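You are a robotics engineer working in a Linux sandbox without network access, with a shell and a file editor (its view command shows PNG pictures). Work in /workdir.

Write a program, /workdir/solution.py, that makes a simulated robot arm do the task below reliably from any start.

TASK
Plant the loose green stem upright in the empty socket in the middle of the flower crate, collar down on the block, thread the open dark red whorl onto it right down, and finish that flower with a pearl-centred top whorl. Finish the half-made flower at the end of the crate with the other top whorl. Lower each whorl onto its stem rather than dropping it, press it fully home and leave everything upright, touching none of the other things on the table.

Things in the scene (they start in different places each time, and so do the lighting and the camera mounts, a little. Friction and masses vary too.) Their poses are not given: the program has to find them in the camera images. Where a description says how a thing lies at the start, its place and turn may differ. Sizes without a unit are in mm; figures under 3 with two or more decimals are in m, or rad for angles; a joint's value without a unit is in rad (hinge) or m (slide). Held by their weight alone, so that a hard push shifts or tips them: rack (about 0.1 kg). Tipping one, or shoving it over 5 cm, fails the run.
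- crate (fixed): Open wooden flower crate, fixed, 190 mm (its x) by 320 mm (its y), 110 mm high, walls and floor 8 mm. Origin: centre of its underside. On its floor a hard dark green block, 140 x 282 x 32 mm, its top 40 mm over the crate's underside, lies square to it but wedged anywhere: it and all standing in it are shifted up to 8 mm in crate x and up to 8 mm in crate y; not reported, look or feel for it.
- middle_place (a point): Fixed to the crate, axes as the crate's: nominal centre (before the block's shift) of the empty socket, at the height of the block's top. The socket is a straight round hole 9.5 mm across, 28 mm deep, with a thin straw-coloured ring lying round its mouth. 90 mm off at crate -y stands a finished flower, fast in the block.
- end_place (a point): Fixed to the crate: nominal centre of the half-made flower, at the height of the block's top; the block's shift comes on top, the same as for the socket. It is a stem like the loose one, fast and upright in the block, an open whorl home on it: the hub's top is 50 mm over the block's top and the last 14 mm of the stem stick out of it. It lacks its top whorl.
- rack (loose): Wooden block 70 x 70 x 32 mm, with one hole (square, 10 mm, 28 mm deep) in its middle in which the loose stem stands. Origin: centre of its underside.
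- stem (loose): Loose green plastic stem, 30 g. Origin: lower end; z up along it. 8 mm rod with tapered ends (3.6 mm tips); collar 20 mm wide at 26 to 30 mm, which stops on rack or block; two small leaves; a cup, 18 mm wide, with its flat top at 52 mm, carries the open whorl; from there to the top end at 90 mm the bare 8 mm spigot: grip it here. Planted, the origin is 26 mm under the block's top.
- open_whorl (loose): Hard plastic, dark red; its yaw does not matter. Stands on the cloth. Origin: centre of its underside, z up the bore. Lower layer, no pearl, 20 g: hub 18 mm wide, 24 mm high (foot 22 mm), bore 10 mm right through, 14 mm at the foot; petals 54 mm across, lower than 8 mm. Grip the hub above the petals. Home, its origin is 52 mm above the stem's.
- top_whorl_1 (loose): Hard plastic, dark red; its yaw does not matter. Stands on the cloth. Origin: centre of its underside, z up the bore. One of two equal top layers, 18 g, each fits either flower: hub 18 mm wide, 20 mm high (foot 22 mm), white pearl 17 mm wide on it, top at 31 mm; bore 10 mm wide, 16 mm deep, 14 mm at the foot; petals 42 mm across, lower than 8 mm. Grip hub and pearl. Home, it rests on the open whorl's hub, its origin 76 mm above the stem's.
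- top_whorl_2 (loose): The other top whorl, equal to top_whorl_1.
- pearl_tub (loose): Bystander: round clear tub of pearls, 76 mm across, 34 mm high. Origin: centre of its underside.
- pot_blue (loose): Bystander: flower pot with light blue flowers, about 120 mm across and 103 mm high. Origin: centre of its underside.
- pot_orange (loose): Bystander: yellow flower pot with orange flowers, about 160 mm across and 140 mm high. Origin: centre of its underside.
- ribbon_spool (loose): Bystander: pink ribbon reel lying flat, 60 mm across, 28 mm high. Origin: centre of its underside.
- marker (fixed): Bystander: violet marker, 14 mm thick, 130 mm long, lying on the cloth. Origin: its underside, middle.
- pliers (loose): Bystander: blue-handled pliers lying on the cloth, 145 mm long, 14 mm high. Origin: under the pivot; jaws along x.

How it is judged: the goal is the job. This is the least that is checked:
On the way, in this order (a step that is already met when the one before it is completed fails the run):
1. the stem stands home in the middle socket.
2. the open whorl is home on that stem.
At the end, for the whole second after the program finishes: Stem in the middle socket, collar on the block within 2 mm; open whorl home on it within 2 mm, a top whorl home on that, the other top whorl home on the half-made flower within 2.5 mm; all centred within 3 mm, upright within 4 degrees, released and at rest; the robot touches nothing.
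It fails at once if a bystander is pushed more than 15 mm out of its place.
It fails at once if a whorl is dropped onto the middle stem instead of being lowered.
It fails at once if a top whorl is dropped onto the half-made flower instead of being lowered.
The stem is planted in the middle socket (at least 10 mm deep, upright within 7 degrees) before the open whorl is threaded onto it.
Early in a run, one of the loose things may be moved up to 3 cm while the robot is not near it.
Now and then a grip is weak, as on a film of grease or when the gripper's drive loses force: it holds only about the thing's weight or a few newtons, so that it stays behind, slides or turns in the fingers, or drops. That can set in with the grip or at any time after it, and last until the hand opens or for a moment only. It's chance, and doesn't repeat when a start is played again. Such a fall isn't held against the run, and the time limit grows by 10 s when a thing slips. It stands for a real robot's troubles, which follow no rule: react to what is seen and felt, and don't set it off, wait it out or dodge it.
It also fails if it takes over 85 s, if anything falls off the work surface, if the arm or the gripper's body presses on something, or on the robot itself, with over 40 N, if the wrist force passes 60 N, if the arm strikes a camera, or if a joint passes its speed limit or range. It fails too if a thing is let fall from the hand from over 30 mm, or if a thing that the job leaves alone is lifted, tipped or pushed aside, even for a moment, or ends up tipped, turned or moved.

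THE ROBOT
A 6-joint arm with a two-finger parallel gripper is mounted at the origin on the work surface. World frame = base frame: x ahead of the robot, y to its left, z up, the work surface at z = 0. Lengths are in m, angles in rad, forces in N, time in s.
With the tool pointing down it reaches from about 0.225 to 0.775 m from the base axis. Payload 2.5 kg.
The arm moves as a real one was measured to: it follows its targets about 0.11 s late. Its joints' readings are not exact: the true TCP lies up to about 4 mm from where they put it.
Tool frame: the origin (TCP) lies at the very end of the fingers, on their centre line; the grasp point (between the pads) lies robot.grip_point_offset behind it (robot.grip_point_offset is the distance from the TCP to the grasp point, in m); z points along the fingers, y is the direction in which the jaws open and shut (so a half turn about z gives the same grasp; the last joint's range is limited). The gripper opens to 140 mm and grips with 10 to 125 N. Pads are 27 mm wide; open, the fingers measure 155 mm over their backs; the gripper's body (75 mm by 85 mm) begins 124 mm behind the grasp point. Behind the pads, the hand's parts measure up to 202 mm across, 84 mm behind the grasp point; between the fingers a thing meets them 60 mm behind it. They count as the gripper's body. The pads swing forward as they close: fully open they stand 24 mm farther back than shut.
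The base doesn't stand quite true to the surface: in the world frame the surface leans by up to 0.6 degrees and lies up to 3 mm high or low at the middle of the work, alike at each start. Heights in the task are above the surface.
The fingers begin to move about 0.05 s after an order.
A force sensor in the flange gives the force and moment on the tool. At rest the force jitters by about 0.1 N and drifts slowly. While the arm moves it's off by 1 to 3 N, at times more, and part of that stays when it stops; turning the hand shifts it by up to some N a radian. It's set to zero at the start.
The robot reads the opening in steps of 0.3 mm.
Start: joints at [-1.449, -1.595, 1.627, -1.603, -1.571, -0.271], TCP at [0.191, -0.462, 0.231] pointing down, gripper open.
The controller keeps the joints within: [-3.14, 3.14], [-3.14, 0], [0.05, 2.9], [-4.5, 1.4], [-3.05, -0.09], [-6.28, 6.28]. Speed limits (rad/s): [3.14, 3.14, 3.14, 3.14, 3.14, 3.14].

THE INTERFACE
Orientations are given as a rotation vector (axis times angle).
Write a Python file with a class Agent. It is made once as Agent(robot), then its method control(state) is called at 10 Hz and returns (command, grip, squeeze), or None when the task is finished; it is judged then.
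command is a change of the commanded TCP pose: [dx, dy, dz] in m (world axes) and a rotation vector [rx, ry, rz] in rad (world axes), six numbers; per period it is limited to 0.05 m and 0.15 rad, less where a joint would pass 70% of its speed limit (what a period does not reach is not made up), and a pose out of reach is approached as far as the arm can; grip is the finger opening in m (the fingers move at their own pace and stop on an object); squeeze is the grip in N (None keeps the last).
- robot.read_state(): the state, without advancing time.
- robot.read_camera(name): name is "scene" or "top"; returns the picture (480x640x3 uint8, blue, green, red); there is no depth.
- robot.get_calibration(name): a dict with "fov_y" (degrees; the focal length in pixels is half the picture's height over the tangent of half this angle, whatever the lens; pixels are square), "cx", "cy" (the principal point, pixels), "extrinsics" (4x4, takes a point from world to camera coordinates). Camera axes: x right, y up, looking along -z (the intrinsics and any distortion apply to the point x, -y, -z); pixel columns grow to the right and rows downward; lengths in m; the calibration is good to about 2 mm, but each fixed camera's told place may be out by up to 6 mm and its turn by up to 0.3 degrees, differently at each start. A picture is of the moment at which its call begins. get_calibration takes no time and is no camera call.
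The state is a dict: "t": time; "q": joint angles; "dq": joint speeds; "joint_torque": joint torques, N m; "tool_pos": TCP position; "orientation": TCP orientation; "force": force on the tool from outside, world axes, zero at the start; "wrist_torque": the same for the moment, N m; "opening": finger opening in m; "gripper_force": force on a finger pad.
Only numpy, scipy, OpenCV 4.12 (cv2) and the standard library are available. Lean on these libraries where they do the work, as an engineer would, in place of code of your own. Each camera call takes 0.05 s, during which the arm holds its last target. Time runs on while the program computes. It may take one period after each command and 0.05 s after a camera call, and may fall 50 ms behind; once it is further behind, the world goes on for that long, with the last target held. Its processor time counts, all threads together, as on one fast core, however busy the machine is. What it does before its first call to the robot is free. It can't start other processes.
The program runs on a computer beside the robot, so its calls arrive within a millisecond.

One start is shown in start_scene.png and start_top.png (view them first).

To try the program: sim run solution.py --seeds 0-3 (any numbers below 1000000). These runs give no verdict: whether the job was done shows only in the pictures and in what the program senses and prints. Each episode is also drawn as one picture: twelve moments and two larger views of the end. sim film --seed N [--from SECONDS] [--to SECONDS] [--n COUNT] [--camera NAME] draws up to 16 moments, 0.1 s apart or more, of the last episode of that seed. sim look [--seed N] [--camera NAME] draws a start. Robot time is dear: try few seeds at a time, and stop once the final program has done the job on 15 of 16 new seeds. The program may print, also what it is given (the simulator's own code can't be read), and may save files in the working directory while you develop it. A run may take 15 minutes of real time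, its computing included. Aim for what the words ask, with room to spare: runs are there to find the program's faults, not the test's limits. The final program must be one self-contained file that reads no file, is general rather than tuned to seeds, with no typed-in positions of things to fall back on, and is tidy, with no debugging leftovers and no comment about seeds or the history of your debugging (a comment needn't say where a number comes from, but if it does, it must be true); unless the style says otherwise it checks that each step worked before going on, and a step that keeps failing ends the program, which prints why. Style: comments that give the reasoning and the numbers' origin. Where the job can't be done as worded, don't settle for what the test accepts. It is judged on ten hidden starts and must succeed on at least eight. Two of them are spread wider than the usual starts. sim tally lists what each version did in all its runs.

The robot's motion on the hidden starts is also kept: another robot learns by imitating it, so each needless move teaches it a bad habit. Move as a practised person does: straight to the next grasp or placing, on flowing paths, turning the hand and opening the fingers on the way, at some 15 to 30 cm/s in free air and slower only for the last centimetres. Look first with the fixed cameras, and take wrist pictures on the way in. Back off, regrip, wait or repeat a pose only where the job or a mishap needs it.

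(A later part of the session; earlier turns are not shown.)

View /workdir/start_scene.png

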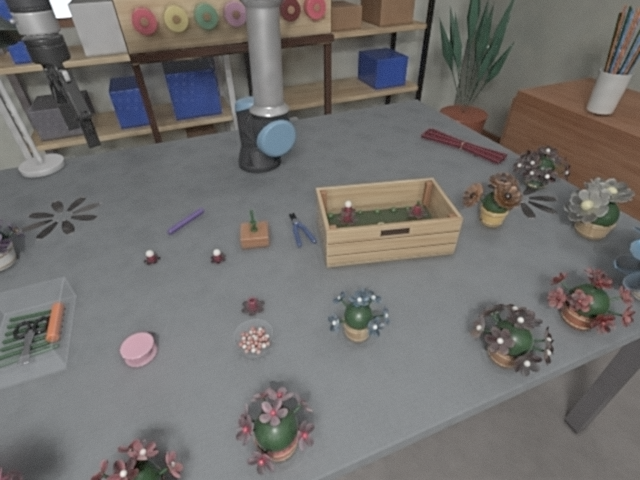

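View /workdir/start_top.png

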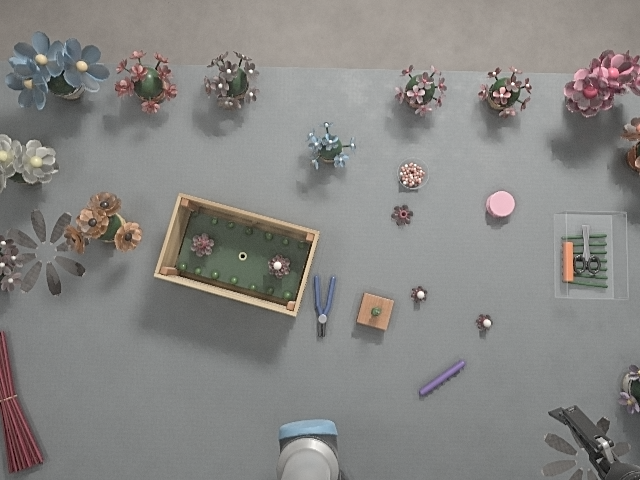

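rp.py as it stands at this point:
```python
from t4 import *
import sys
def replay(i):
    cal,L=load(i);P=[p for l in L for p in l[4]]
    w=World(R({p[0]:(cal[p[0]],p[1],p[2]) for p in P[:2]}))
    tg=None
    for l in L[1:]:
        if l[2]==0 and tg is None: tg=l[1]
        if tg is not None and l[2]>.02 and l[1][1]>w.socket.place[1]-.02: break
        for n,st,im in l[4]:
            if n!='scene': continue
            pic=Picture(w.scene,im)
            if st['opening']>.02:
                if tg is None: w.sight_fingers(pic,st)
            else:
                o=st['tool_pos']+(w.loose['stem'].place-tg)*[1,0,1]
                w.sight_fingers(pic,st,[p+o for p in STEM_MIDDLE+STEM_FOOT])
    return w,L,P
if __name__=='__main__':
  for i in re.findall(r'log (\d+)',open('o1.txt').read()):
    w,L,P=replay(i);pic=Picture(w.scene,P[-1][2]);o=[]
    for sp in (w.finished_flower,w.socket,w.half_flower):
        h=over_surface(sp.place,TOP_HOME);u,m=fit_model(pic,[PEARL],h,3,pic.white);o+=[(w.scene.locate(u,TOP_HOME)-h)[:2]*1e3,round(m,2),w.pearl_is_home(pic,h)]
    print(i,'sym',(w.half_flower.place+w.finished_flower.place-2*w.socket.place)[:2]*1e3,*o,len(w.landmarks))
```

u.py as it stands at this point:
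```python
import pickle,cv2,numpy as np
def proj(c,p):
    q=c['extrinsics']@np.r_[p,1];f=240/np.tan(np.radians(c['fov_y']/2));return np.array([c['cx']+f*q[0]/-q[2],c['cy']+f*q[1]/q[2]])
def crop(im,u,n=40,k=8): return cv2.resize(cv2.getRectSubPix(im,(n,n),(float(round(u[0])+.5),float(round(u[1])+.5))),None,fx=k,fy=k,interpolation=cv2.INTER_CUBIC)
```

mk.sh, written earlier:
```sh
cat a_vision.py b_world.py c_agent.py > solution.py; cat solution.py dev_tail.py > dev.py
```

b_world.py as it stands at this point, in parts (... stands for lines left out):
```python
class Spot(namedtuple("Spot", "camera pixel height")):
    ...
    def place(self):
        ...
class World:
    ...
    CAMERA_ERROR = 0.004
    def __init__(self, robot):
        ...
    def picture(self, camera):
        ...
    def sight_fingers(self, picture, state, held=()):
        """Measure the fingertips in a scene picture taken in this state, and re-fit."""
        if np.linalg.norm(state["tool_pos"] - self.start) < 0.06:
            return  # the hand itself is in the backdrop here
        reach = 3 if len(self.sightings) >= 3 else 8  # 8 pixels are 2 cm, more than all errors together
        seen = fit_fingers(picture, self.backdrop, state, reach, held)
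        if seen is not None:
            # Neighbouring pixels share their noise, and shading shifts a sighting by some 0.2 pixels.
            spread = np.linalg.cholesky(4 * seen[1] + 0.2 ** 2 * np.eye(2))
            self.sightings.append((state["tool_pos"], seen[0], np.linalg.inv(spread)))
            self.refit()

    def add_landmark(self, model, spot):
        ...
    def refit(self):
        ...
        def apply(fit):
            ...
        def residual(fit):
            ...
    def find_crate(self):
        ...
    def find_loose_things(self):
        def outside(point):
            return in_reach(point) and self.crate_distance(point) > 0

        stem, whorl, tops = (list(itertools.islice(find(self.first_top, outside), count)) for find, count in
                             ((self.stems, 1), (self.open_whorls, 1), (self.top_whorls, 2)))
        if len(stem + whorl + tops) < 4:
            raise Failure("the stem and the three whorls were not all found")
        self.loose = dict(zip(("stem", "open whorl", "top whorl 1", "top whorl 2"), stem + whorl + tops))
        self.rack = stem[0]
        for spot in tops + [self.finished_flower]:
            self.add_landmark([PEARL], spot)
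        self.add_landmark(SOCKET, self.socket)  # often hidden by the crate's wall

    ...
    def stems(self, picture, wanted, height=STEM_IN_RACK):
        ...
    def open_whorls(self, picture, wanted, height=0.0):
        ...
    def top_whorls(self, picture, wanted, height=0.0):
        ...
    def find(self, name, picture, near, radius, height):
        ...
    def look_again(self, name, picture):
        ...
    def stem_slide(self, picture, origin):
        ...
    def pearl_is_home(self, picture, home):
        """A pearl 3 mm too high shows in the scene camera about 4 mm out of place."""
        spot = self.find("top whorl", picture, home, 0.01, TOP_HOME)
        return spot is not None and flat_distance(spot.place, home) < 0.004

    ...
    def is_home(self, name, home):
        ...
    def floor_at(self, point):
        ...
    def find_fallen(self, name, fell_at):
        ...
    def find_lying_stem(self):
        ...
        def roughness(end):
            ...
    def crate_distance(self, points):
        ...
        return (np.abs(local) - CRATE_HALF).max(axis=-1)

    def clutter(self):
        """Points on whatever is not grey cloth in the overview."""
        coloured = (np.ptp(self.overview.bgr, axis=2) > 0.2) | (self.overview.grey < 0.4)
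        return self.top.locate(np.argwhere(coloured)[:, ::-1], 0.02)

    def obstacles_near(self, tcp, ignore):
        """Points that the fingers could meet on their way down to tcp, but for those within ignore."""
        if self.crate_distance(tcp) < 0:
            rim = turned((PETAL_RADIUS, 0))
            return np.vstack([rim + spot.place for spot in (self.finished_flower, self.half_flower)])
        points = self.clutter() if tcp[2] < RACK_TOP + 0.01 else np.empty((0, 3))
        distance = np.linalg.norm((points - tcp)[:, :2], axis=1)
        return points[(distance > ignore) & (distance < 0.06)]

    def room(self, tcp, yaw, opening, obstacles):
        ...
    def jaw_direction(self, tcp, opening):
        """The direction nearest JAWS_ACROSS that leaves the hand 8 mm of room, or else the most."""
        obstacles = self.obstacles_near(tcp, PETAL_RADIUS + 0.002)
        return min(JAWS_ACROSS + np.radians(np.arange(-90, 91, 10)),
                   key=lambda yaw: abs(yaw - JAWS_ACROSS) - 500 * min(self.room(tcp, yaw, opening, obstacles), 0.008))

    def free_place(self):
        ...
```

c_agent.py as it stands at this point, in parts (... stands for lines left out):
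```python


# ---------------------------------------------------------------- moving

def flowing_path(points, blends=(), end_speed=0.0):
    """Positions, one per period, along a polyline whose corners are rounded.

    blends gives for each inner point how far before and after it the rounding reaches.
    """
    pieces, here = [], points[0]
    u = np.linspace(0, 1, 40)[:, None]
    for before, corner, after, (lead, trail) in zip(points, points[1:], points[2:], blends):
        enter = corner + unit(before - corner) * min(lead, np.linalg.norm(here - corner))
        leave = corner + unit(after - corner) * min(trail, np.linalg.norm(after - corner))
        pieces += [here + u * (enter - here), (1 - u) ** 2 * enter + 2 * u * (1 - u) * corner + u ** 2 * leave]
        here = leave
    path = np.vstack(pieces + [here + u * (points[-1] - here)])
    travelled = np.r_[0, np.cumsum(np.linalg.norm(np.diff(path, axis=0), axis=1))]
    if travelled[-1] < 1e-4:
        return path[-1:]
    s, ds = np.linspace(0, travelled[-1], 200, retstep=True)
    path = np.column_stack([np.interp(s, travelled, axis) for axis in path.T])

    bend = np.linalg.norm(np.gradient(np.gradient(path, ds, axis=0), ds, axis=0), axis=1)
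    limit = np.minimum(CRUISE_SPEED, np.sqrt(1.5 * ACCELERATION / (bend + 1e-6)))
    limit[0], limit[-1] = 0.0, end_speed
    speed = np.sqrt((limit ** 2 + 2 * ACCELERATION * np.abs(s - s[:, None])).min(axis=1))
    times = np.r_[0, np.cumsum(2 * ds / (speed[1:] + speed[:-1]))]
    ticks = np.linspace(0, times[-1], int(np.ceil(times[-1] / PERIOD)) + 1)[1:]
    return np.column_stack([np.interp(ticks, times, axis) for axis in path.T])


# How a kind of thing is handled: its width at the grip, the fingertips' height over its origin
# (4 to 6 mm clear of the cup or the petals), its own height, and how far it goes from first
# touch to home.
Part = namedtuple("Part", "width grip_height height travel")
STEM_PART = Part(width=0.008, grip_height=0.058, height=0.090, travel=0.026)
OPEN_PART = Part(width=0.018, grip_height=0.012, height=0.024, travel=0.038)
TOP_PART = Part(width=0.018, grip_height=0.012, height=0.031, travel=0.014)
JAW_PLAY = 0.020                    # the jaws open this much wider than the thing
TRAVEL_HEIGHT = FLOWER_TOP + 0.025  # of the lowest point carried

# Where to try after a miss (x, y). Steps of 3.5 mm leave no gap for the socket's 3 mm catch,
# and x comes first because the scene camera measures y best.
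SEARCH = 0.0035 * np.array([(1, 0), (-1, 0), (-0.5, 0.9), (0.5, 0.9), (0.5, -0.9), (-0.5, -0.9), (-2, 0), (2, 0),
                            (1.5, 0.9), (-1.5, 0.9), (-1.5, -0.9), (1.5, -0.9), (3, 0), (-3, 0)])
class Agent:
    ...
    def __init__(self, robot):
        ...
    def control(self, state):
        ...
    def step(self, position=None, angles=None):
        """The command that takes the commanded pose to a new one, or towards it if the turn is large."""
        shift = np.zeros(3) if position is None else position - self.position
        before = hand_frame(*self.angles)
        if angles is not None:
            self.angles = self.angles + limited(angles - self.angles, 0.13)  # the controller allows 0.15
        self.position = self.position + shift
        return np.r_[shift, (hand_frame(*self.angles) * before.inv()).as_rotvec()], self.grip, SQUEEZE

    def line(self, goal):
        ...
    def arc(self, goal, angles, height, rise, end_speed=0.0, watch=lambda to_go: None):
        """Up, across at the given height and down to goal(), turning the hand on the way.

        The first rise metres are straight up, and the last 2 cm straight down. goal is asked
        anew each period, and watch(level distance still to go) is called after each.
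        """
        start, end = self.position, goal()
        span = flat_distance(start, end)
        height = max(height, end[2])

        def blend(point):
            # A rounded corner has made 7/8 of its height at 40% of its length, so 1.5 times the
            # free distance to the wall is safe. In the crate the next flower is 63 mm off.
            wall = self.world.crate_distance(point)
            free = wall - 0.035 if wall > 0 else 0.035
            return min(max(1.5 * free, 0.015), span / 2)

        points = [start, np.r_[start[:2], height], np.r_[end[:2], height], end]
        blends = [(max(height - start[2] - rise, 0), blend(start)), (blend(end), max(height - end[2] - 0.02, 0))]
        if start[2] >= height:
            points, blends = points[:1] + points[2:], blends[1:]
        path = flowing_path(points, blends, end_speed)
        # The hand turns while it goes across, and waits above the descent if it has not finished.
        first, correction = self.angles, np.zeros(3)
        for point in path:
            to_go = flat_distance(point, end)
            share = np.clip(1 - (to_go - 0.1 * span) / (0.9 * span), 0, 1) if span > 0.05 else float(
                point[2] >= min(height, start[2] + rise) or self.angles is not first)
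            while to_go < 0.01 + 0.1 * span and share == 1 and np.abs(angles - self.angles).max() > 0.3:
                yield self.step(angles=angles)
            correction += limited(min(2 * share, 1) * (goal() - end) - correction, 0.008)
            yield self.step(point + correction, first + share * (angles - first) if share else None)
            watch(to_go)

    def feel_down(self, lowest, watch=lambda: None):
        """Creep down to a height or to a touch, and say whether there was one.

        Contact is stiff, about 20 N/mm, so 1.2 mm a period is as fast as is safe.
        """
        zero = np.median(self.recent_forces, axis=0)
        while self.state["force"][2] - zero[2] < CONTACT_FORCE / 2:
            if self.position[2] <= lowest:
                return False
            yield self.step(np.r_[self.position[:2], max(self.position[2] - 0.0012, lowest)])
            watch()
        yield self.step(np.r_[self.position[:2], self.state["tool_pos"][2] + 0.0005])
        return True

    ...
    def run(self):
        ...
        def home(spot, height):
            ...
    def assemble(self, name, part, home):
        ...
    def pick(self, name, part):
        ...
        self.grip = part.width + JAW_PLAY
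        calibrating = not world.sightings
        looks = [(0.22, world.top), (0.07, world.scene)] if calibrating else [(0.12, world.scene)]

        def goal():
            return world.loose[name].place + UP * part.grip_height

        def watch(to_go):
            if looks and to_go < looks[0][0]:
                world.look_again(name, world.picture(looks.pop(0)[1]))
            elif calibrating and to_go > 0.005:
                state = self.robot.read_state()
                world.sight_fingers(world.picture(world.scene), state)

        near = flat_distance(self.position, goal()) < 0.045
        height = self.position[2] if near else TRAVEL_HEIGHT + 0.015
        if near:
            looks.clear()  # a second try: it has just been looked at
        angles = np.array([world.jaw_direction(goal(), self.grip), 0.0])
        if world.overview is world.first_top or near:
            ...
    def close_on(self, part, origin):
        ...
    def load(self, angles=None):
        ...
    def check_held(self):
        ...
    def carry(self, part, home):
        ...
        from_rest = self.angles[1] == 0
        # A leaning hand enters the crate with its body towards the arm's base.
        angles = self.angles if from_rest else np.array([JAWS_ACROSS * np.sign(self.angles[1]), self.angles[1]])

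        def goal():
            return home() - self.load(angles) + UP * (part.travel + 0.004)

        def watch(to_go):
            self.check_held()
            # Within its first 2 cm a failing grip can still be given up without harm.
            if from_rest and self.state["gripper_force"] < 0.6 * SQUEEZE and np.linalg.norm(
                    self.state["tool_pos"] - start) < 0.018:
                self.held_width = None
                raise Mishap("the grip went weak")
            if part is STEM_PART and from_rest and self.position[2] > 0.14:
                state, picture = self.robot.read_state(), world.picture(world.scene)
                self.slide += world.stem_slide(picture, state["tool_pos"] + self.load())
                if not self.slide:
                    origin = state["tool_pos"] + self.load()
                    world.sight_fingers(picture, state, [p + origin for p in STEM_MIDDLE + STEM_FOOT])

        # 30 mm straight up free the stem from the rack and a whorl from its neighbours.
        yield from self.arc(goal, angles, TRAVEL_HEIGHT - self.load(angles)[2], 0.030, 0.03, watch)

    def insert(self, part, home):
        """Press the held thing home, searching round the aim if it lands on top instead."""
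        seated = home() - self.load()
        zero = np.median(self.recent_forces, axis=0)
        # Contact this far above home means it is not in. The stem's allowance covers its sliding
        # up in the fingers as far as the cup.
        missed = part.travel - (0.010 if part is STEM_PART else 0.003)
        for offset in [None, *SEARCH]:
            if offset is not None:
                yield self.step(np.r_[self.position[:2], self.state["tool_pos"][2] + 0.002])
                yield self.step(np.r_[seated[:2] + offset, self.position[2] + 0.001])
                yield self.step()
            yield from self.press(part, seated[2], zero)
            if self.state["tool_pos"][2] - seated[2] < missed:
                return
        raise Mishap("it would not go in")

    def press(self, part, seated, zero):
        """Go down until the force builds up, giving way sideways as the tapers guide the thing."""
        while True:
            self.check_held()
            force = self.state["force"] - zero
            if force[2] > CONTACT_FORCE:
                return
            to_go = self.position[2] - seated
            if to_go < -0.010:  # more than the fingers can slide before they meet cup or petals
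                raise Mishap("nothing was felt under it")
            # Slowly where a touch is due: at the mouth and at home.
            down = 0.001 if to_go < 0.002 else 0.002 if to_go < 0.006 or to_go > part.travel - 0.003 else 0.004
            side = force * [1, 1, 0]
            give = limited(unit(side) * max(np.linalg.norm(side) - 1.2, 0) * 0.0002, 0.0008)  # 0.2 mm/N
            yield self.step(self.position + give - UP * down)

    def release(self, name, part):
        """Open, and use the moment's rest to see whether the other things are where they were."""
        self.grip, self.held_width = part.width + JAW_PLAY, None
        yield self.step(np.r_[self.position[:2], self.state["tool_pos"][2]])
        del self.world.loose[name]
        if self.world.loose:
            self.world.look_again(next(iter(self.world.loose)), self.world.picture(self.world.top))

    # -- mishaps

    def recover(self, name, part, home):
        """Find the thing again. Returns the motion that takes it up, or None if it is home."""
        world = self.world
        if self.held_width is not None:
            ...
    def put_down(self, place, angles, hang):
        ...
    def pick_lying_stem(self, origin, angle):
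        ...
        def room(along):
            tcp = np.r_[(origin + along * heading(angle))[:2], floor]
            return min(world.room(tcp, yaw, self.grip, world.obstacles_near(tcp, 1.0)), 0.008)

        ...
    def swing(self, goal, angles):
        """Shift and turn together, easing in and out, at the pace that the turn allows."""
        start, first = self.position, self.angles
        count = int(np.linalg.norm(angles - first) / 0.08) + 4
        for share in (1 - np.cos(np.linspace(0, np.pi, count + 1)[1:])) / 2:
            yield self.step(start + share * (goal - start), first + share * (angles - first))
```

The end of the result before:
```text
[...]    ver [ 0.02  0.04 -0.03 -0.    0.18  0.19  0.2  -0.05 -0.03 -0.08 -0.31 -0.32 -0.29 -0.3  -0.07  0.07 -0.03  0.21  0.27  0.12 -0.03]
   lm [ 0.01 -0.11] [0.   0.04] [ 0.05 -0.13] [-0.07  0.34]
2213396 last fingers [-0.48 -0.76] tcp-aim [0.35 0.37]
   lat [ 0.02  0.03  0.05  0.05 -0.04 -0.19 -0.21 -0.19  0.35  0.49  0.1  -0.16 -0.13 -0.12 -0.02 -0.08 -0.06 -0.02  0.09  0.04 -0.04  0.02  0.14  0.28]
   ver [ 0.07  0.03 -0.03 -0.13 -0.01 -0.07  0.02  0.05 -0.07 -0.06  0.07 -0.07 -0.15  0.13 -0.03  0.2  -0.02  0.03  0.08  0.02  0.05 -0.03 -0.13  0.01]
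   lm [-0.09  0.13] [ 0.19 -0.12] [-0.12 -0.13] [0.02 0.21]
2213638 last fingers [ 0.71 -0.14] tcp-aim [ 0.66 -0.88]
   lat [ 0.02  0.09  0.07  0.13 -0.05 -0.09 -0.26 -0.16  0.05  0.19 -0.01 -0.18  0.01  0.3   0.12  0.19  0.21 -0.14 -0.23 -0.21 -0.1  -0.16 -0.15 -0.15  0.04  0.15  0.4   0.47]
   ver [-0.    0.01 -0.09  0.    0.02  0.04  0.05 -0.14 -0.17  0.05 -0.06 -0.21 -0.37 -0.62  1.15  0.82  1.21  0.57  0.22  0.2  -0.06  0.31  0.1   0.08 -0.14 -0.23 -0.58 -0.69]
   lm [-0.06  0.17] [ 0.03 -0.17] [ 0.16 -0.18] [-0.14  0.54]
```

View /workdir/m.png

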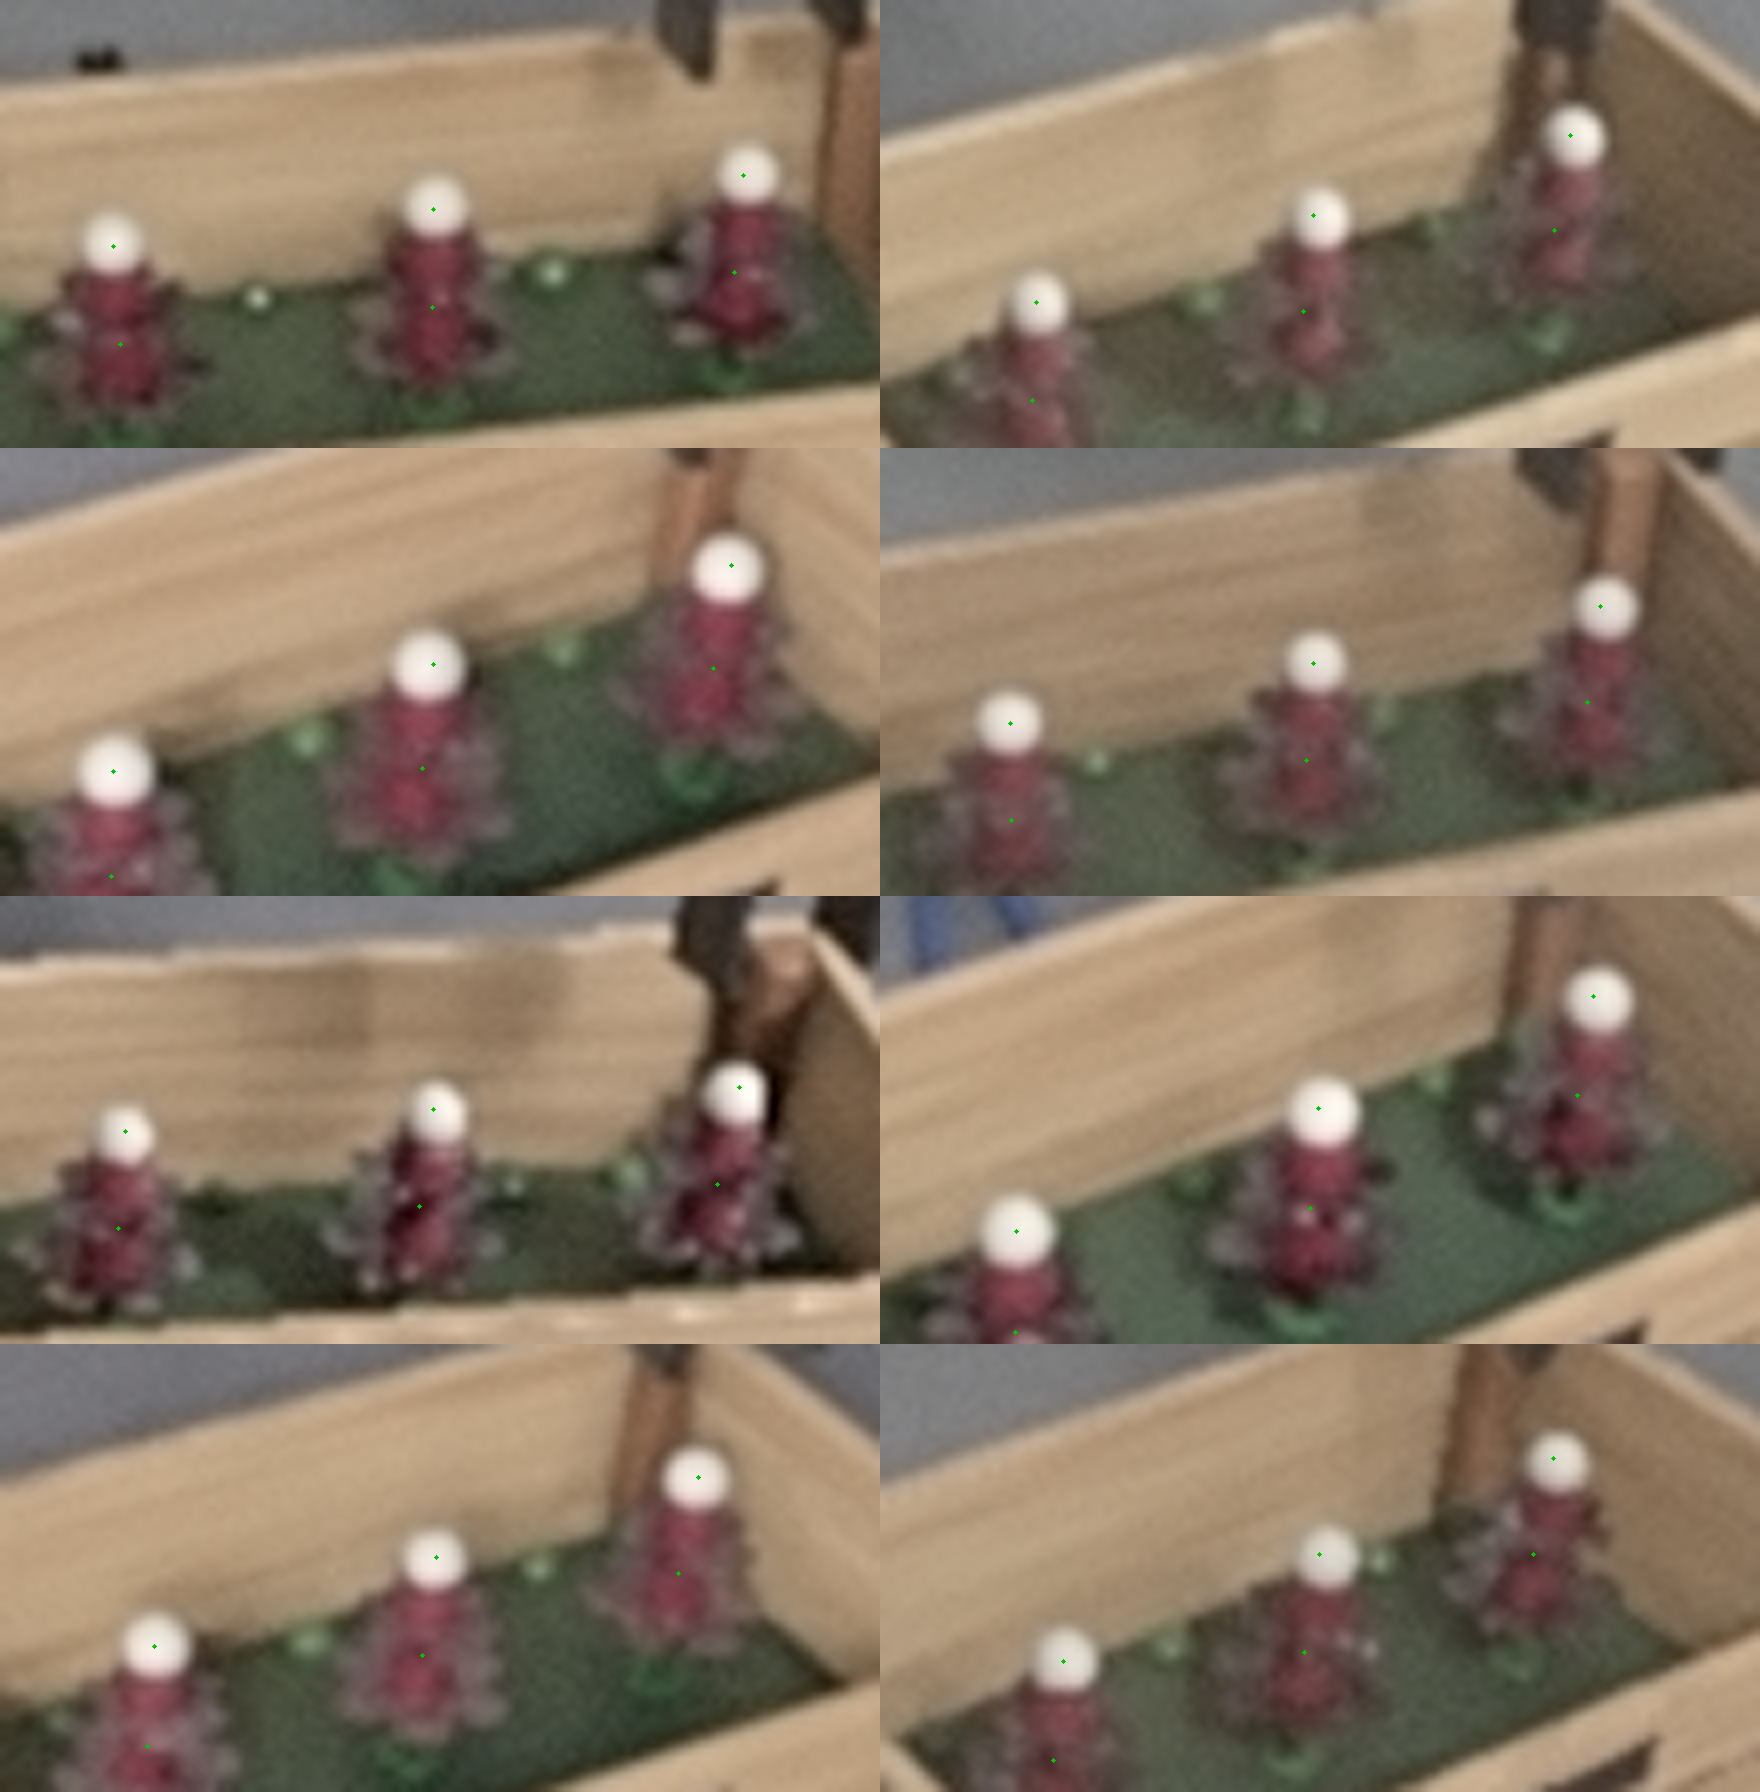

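```bash
cd /workdir; cat > t11.py <<'E'
from rp import *
from u import crop
np.set_printoptions(precision=2)
T=[]
for i in re.findall(r'log (\d+)',open('o1.txt').read()):
    w,L,P=replay(i);g=[];c=[];row=[];fo=[]
    for n,st,im in P:
        if n=='scene' and st['opening']<.01:
            pic=Picture(w.scene,im);o=st['tool_pos']-UP*.058
            u,m=fit_model(pic,STEM_MIDDLE+STEM_FOOT,o,2,np.maximum(pic.green,0),3,True);g.append((u-w.scene.project(o))[0] if m<.45 else np.nan)
            out=[Outline(w.scene.project(p+o)) for p in STEM_MIDDLE+STEM_FOOT];px=pixels_near(out[2:],3)
            ch=lambda p:p.bgr
            s,cv,m=align(pic.bgr,out,px,.9,2,w.backdrop.bgr,True);c.append(s[0] if m<.3 else np.nan)
            f=fit_fingers(pic,w.backdrop,st,2);fo.append(np.nan if f is None else (f[0]-w.scene.project(st['tool_pos']))[0])
            u=w.scene.project(st['tool_pos']-UP*.015);t=crop(im,u,40,6)
            for z in(0,.058):cv2.circle(t,tuple(((w.scene.project(o+UP*z)-np.round(u)-.5+20)*6).astype(int)),2,(0,0,255),-1)
            row.append(t)
    T.append(np.hstack(row[-7:]))
    print(i,'green',np.array(g));print('      colour',np.array(c));print('     fingers',np.array(fo))
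cv2.imwrite('m.png',np.vstack(T))
E
python3 t11.py
```

View /workdir/m.png

```text
2211788 green [0.08 0.12 0.23 0.17 0.26 0.39 0.37 0.51 0.56 0.68 0.63  nan  nan]
      colour [  nan  0.34  0.22 -0.11  0.23 -0.1   0.02  0.04 -0.05 -0.12 -0.02 -0.41   nan]
     fingers [  nan   nan   nan   nan   nan   nan   nan  0.01   nan   nan   nan -0.01   nan]
2211776 green [0.61 0.73 0.7  0.68 0.7  0.77 0.77 0.71 0.72 0.63 0.74 0.81 0.58  nan  nan]
      colour [  nan -0.14  0.03 -0.1   0.   -0.04  0.06 -0.1  -0.09  0.02  0.07  0.08  0.12  0.1   0.13]
     fingers [  nan   nan   nan   nan -0.28   nan  0.38  2.16  1.23  1.11  0.63  0.71  0.73  0.63   nan]
2211756 green [-0.03  0.01  0.05  0.12 -0.02 -0.12  0.37 -0.13 -0.37 -0.4  -0.65 -0.64   nan   nan]
      colour [  nan  0.33  0.34  0.39  0.24  0.1    nan -0.01 -0.22 -0.17 -0.16  0.03 -0.12  0.42]
     fingers [  nan   nan   nan   nan   nan   nan  0.01  3.06  2.55 -0.06 -0.01  0.05  1.25   nan]
2211764 green [ 0.03  0.    0.07  0.17  0.24  0.23 -0.44  0.14  0.03  0.34  0.16 -0.02   nan   nan]
      colour [  nan -0.23 -0.21 -0.03  0.15  0.04 -0.2  -0.22 -0.17 -0.12 -0.24 -0.32 -0.31 -0.25]
     fingers [ nan  nan  nan  nan  nan  nan  nan 0.7   nan 0.42 0.15 0.21  nan 0.25]
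2213259 green [0.61 0.51 0.32 0.2  0.48 0.2  0.18 0.26 0.3  0.21 0.15 0.35  nan  nan  nan]
      colour [  nan -0.14 -0.19 -0.27 -0.17 -0.44 -0.66 -0.23 -0.38 -0.4  -0.34 -0.28 -0.08  0.01  0.25]
     fingers [  nan   nan -0.4    nan  0.11  1.17  0.93  1.58  0.98  0.98  0.68  0.81  0.81  1.02  1.2 ]
2213367 green [-0.27 -0.07 -0.04 -0.03  0.11  0.19  0.14  0.29  0.31  0.04   nan  0.18   nan   nan   nan]
      colour [  nan -0.31 -0.16  0.01  0.05  0.15  0.03 -0.05 -0.07  0.09  0.06 -0.08  0.05  0.05  0.23]
     fingers [  nan   nan   nan   nan   nan   nan   nan   nan   nan  1.5  -0.    0.19   nan   nan   nan]
2213396 green [-0.19 -0.03 -0.05  0.04  0.11  0.01  0.02  0.01 -0.09 -0.11 -0.22 -0.35 -0.35   nan   nan]
      colour [  nan -0.05 -0.09 -0.03 -0.12 -0.03 -0.15 -0.37 -0.16 -0.04 -0.16 -0.27 -0.22 -0.05 -0.11]
     fingers [ nan  nan  nan  nan  nan  nan 0.08 2.76 2.35 2.23 0.18 0.1  0.19  nan  nan]
2213638 green [ 0.64  0.22  0.29 -0.17 -0.02 -0.15 -0.08 -0.09 -0.21 -0.26   nan   nan   nan   nan]
      colour [  nan   nan   nan -0.41 -0.49 -0.52 -0.32 -0.45 -0.41 -0.43 -0.29 -0.18  0.05  0.14]
     fingers [  nan  1.1   0.45  0.01   nan  0.09   nan -0.01  0.01  0.    0.19  0.21   nan   nan]
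```

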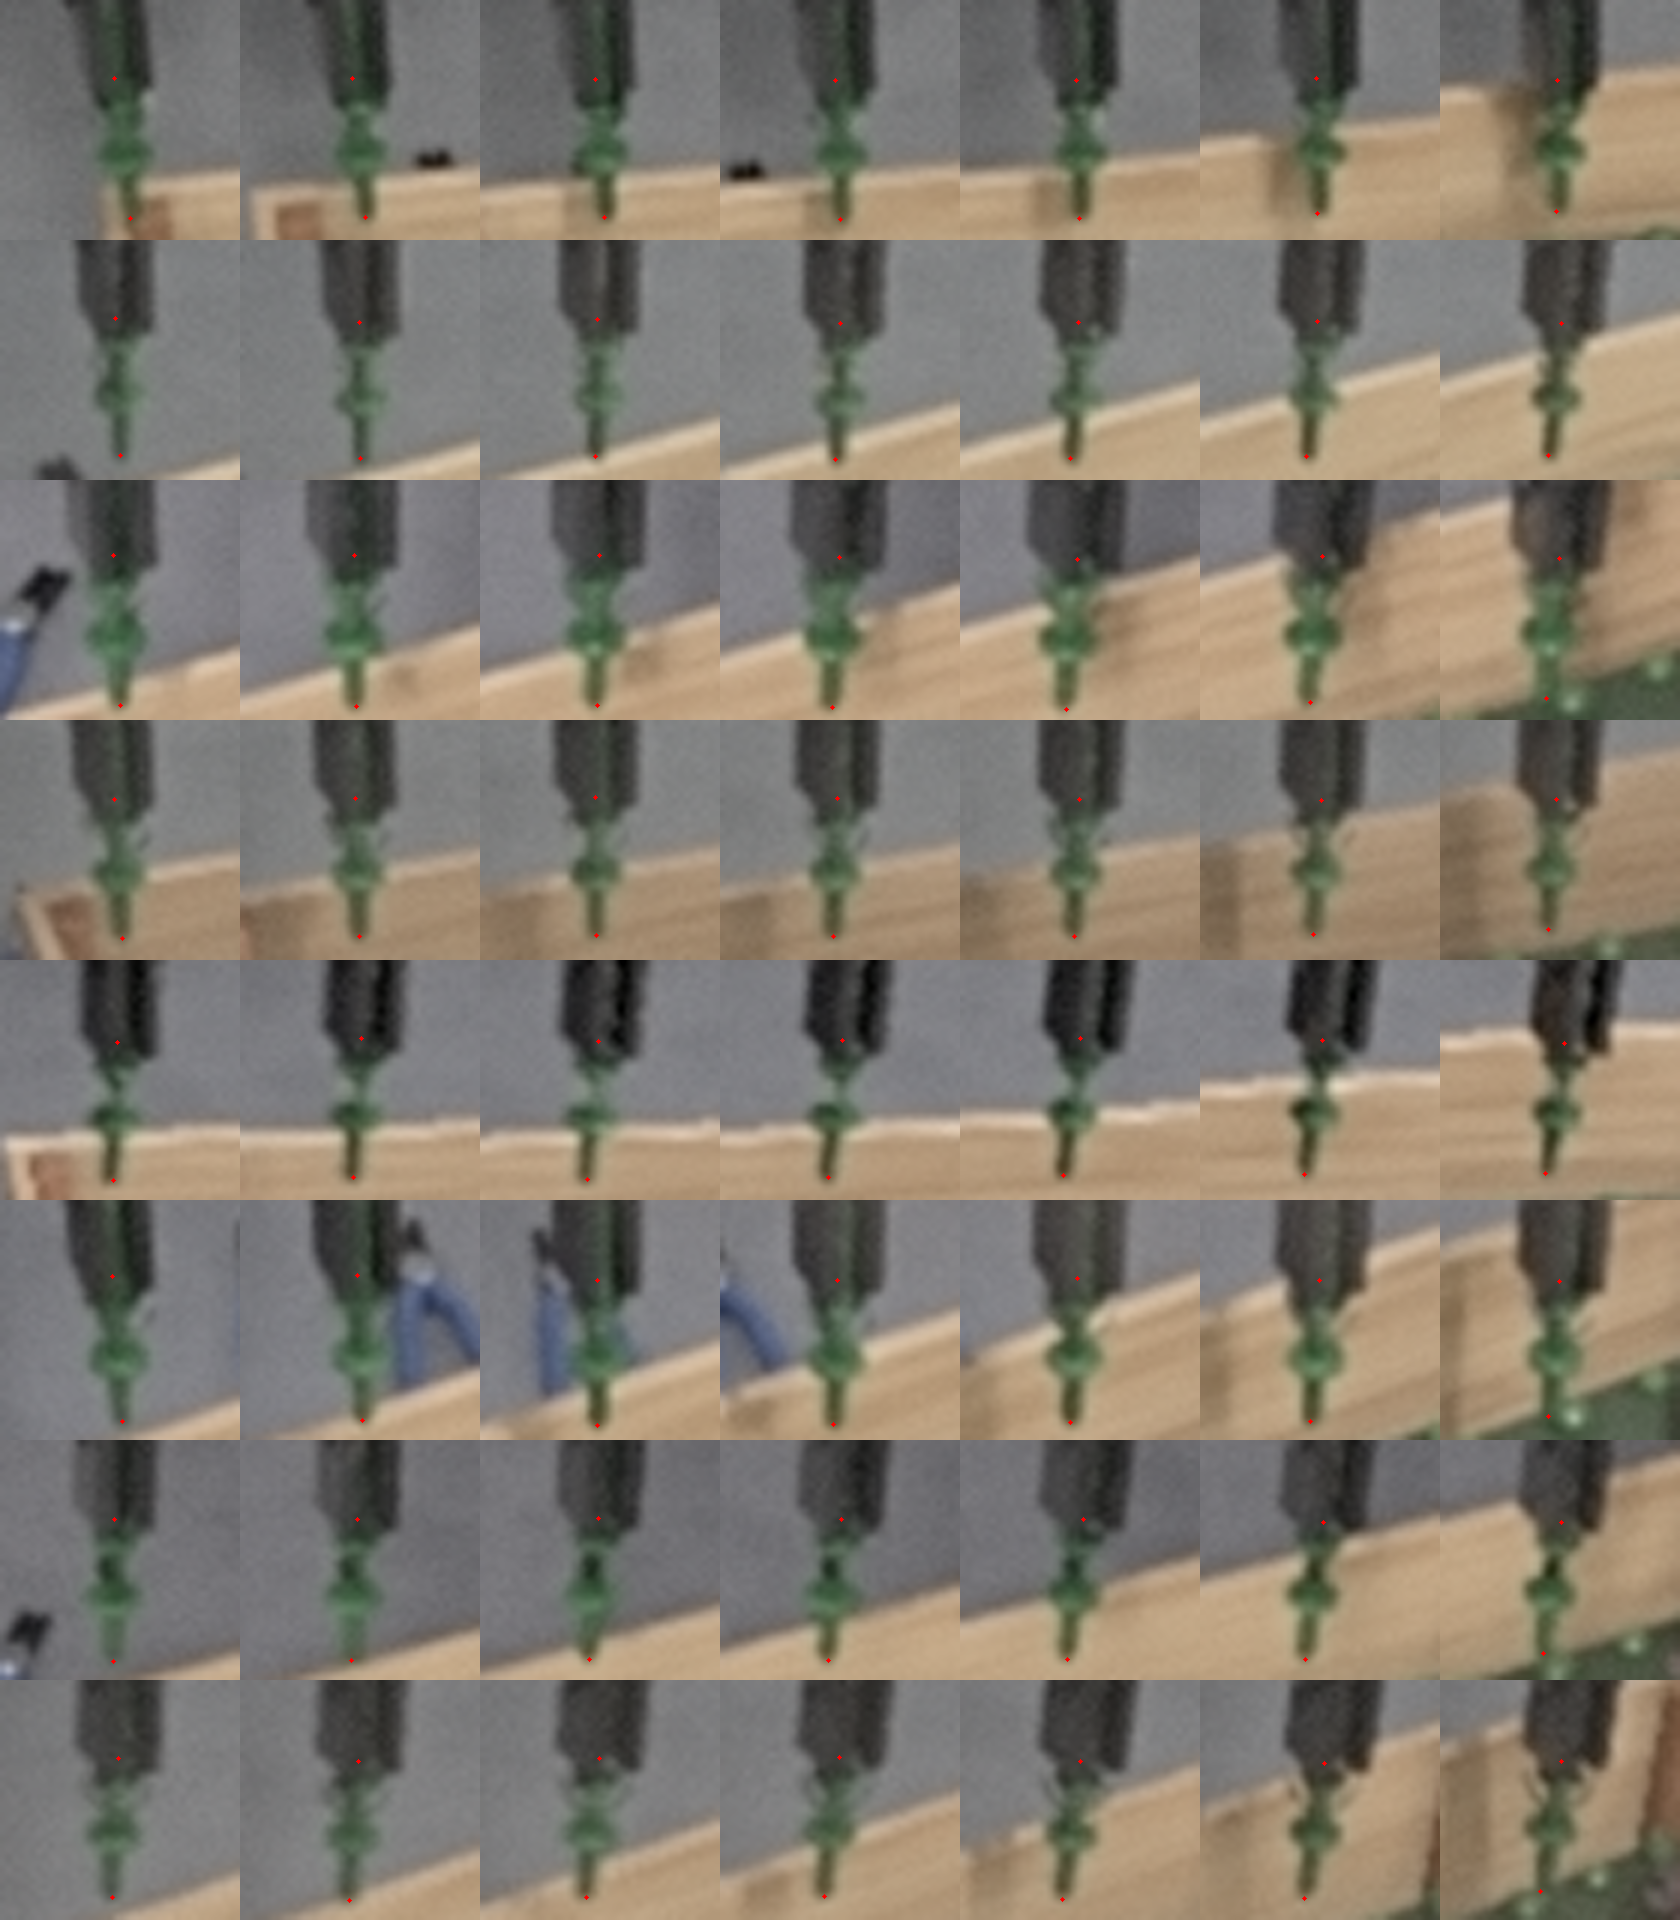

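```bash
cd /workdir; python3 - <<'E'
s=open('b_world.py').read()
s=s.replace('''            # Neighbouring pixels share their noise, and shading shifts a sighting by some 0.2 pixels.
            spread = np.linalg.cholesky(4 * seen[1] + 0.2 ** 2 * np.eye(2))
''','''            # Neighbouring pixels share their noise. Shading shifts a sighting too: open fingers
            # by some 0.2 pixels, the stem by more, and alike in all its pictures.
            spread = np.linalg.cholesky(4 * seen[1] + (0.6 if held else 0.2) ** 2 * np.eye(2))
''')
s=s.replace('''        """A pearl 3 mm too high shows in the scene camera about 4 mm out of place."""
        spot = self.find("top whorl", picture, home, 0.01, TOP_HOME)
        return spot is not None and flat_distance(spot.place, home) < 0.004
''','''        """Allowing for the whorl's play on the stem; 5 mm too high looks like 6 mm too far off."""
        spot = self.find("top whorl", picture, home, 0.01, TOP_HOME)
        return spot is not None and flat_distance(spot.place, home) < 0.006
''')
s=s.replace("        self.rack = stem[0]\n","        self.rack, self.first_whorls = stem[0], whorl + tops\n")
a=s.index('    def obstacles_near');b=s.index('    def room(')
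s=s[:a]+'''    def obstacles_near(self, tcp):
        """Points that the fingers could meet on their way down to tcp.

        Loose whorls do not count: their petals are low and keep their hubs far enough off.
        """
        if self.crate_distance(tcp) < 0:
            rim = turned((PETAL_RADIUS, 0))
            return np.vstack([rim + spot.place for spot in (self.finished_flower, self.half_flower)])
        points = self.clutter() if tcp[2] < RACK_TOP + 0.01 else np.empty((0, 3))
        points = points[np.linalg.norm((points - tcp)[:, :2], axis=1) < 0.06]
        for place in [tcp] + [spot.place for spot in self.first_whorls]:
            points = points[np.linalg.norm((points - place)[:, :2], axis=1) > PETAL_RADIUS + 0.002]
        return points

'''+s[b:]
s=s.replace("self.obstacles_near(tcp, PETAL_RADIUS + 0.002)","self.obstacles_near(tcp)")
open('b_world.py','w').write(s)

s=open('c_agent.py').read()
s=s.replace("world.obstacles_near(tcp, 1.0)","world.obstacles_near(tcp)")
s=s.replace("limited(angles - self.angles, 0.13)  # the controller allows 0.15","limited(angles - self.angles, TURN_STEP)")
s=s.replace("JAW_PLAY = 0.020 ","TURN_STEP = 0.10                    # rad a period: keeps the wrist under the controller's 70% cap\nJAW_PLAY = 0.020 ")
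a=s.index("        # The hand turns while it goes across");b=s.index("    def feel_down")
s=s[:a]+'''
        # The hand turns only while it is clear of both ends. A large turn slows the whole move.
        def clear(path):
            return np.flatnonzero((path[:, 2] >= min(height, start[2] + rise) - 1e-6)
                                  & (path[:, 2] >= min(height, end[2] + 0.06) - 1e-6))

        needed = 1.3 * np.linalg.norm(angles - self.angles) / TURN_STEP
        stretch = np.clip(needed / max(len(clear(path)), 1), 1, 2)
        ticks = np.linspace(0, len(path), int(len(path) * stretch) + 1)[1:]
        path = np.column_stack([np.interp(ticks, np.arange(len(path) + 1), axis) for axis in np.vstack([start, path]).T])
        first_clear, last_clear = clear(path)[[0, -1]] if len(clear(path)) else (0, 0)
        first, correction = self.angles, np.zeros(3)
        for i, point in enumerate(path):
            share = np.clip((i + 1 - first_clear) / (last_clear + 1 - first_clear), 0, 1)
            correction += limited(min(2 * share, 1) * (goal() - end) - correction, 0.008)
            yield self.step(point + correction, first + (share + ease(share)) / 2 * (angles - first))
            watch(flat_distance(point, end))
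            while i == last_clear and np.linalg.norm(angles - self.angles) > 2 * TURN_STEP:
                yield self.step(angles=angles)
        while np.linalg.norm(goal() - self.position) > 0.002:  # the goal moved late
            yield self.step(self.position + limited(goal() - self.position, 0.008), angles)

'''+s[b:]
s=s.replace("def flowing_path(",'''def ease(share):
    return (1 - np.cos(np.pi * share)) / 2


def flowing_path(''')
s=s.replace("for share in (1 - np.cos(np.linspace(0, np.pi, count + 1)[1:])) / 2:","for share in ease(np.linspace(0, 1, count + 1)[1:]):").replace("/ 0.08) + 4","/ TURN_STEP * np.pi / 2) + 4")
a=s.index("    def insert(");b=s.index("    def release(")
s=s[:a]+'''    def insert(self, part, home):
        """Press the held thing home, searching round the aim if it lands on top instead."""
        seated = home() - self.load()
        zero = np.median(self.recent_forces, axis=0)
        # A stop this far above home means that it is not in. Lower down it is in, and has slid
        # in the fingers. The stem's allowance covers its sliding up as far as the cup.
        missed = part.travel - (0.010 if part is STEM_PART else 0.003)
        for offset in [None, *SEARCH]:
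            if offset is not None:
                yield self.step(np.r_[self.position[:2], self.state["tool_pos"][2] + 0.002])
                yield self.step(np.r_[seated[:2] + offset, self.position[2] + 0.001])
                yield self.step()
            yield from self.press(part, seated[2], zero)
            if self.state["tool_pos"][2] - seated[2] < missed:
                return
        raise Mishap("it would not go in")

    def press(self, part, seated, zero):
        """Go down to a firm stop, giving way sideways as the tapers guide the thing."""
        stopped_at, pause = np.inf, 0
        while True:
            self.check_held()
            force, height = self.state["force"] - zero, self.state["tool_pos"][2]
            to_go = self.position[2] - seated
            if to_go < -0.010:  # more than the fingers can slide before they meet cup or petals
                raise Mishap("nothing was felt under it")
            side = force * [1, 1, 0]
            give = limited(unit(side) * max(np.linalg.norm(side) - 1.0, 0) * 0.0002, 0.0008)  # 0.2 mm/N
            if pause:
                pause, down = pause - 1, 0.0
            elif force[2] > CONTACT_FORCE:
                if height - seated < 0.002 or stopped_at - height < 0.001:
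                    return
                # Short of home: a taper may be wedged. Ease off, give way, and press once more.
                stopped_at, pause, give, down = height, 2, 0.0, self.position[2] - height - 0.0005
            elif to_go < 0.002 or np.linalg.norm(force) > 2.5 or to_go > stopped_at - seated - 0.002:
                down = 0.001
            else:  # slowly where the tapers meet and just before home
                down = 0.002 if to_go < 0.006 or to_go > part.travel - 0.010 else 0.004
            yield self.step(self.position + give - UP * down)

'''+s[b:]
s=s.replace('''        def watch(to_go):
            if looks and to_go < looks[0][0]:
                world.look_again(name, world.picture(looks.pop(0)[1]))
            elif calibrating and to_go > 0.005:
''','''        def watch(to_go):
            # Open fingers just over the flowers give the best fit where it matters most.
            tcp = self.state["tool_pos"]
            leaving = FLOWER_TOP < tcp[2] < TRAVEL_HEIGHT and flat_distance(tcp, world.socket.place) < 0.03
            if looks and to_go < looks[0][0]:
                world.look_again(name, world.picture(looks.pop(0)[1]))
            elif leaving or calibrating and to_go > 0.005:
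''')
open('c_agent.py','w').write(s)
E
sh mk.sh; cat > inj_tail.py <<'E'
_A2=Agent
class Agent(_A2):
    """fault injection"""
    def __init__(s,r):
        super().__init__(r); s.done=set(); s.rng=np.random.default_rng()
    def carry(s,part,home):
        drop = part in DROP and part not in s.done
        n=s.rng.integers(*DROP[part]) if drop else -9
        for i,c in enumerate(super().carry(part,home)):
            if i>=n>=0:
                if i==n: s.done.add(part); print('INJECT drop at',s.state['tool_pos'].round(3))
                if i<n+2: c=(c[0],part.width+.003,c[2])
            yield c
    def insert(s,part,home):
        off=np.zeros(3)
        if part in MISS and ('m',part) not in s.done:
            s.done.add(('m',part)); off=heading(s.rng.uniform(0,6.3))*MISS[part]; print('INJECT miss',(off*1e3).round(1))
            yield s.step(s.position+off); yield s.step()
        yield from super().insert(part,lambda:home()+off)
E
(cat dev.py; echo "DROP={STEM_PART:(5,20)};MISS={OPEN_PART:.004,TOP_PART:.0035}"; cat inj_tail.py) > i1.py; time sim run i1.py --seeds 44-47 | tee o.txt
```

```text
seed 44: ran (88.83 s, 0.23 s of it while the program computed)
  peaks (forces smoothed over 0.04 s; joint_speed as a share of its limit): {'wrist_N': 17.13, 'joint_speed': 0.41}
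  printed:
    log 2218725
    INJECT drop at [ 0.496 -0.001  0.204]
    5.4 s, stem: it slipped out of the fingers
    13.9 s, stem: the fingers did not close on it
    23.0 s, stem: the fingers did not close on it
    32.0 s, stem: the fingers did not close on it
      press 59.6 [-0.2 -0.6  0.5] [-1.4 -1.1  6.5] slide 0.0 yaw -90
      moved open whorl top [-21.7 -10.9   0.1]
    INJECT miss [-0.4 -4.   0. ]
      press 69.0 [-0.1 -0.1 -0.7] [-1.9  0.1  9.2] slide 0.0 yaw -90
    INJECT miss [2.5 2.4 0. ]
      press 77.0 [ 0.  -0.  -0.4] [-0.2 -0.9 10.4] slide 0.0 yaw -90
    81.6 s, top whorl 2: the grip went weak
      press 86.7 [ 0.6 -0.6 -0.3] [-4.4 -1.6 15.8] slide 0.0 yaw -90
    n 22 4 end 87.5
seed 45: ran (67.92 s, 0.22 s of it while the program computed)
  peaks (forces smoothed over 0.04 s; joint_speed as a share of its limit): {'wrist_N': 12.85, 'joint_speed': 0.35}
  printed:
    log 2218722
    INJECT drop at [ 0.654 -0.028  0.204]
    6.1 s, stem: it slipped out of the fingers
      press 33.4 [ 0.1 -0.2  0.3] [-0.6 -0.1  8.6] slide 0.0 yaw -90
    38.1 s, open whorl: the grip went weak
      unseen open whorl
    INJECT miss [0.5 4.  0. ]
      press 48.3 [-0.1 -0.1 -0.1] [-2.2 -2.1 12.1] slide 0.0 yaw -90
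      moved top whorl 1 top [ -5.6 -27.9   0.1]
    INJECT miss [ 2.8 -2.2  0. ]
      press 56.6 [-0.  -0.  -0.3] [-0.8  0.6  8.8] slide 0.0 yaw -90
      press 65.8 [ 0.   0.  -0.2] [-2.5 -0.3 11.8] slide 0.0 yaw -90
    n 24 4 end 66.6
seed 46: ran (38.36 s, 0.16 s of it while the program computed)
  peaks (forces smoothed over 0.04 s; joint_speed as a share of its limit): {'wrist_N': 11.21, 'joint_speed': 0.23}
  printed:
    log 2218720
    INJECT drop at [0.645 0.17  0.161]
    6.6 s, stem: it slipped out of the fingers
    INJECT miss [ 3.9 -1.   0. ]
      press 18.5 [-0.1  0.1 -0.4] [-2.8  0.   9.7] slide 0.0 yaw -90
    INJECT miss [-3.5 -0.5  0. ]
      press 26.5 [ 0.   0.  -0.3] [ 0.2 -0.2  8.8] slide 0.0 yaw -90
      moved top whorl 2 top [-3.8 15.1 -0. ]
      press 36.2 [ 2.   0.8 -0.5] [-1.8 -0.8  8.6] slide 0.0 yaw -90
    n 27 4 end 37.0
seed 47: stopped at 11.09 s: the force at the wrist passed 60 N (11.09 s, 0.17 s of it while the program computed)
  peaks (forces smoothed over 0.04 s; joint_speed as a share of its limit): {'wrist_N': 62.47, 'joint_speed': 0.28}
  printed:
    log 2218719
    INJECT drop at [ 0.601 -0.066  0.202]
    5.4 s, stem: it slipped out of the fingers
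seed 44 drawn, picture: /workdir/pics/film_55_44.png
seed 45 drawn, picture: /workdir/pics/film_55_45.png
seed 46 drawn, picture: /workdir/pics/film_55_46.png
seed 47 drawn, picture: /workdir/pics/film_55_47.png
4 run

real	6m13.003s
user	0m0.076s
sys	0m0.036s
```

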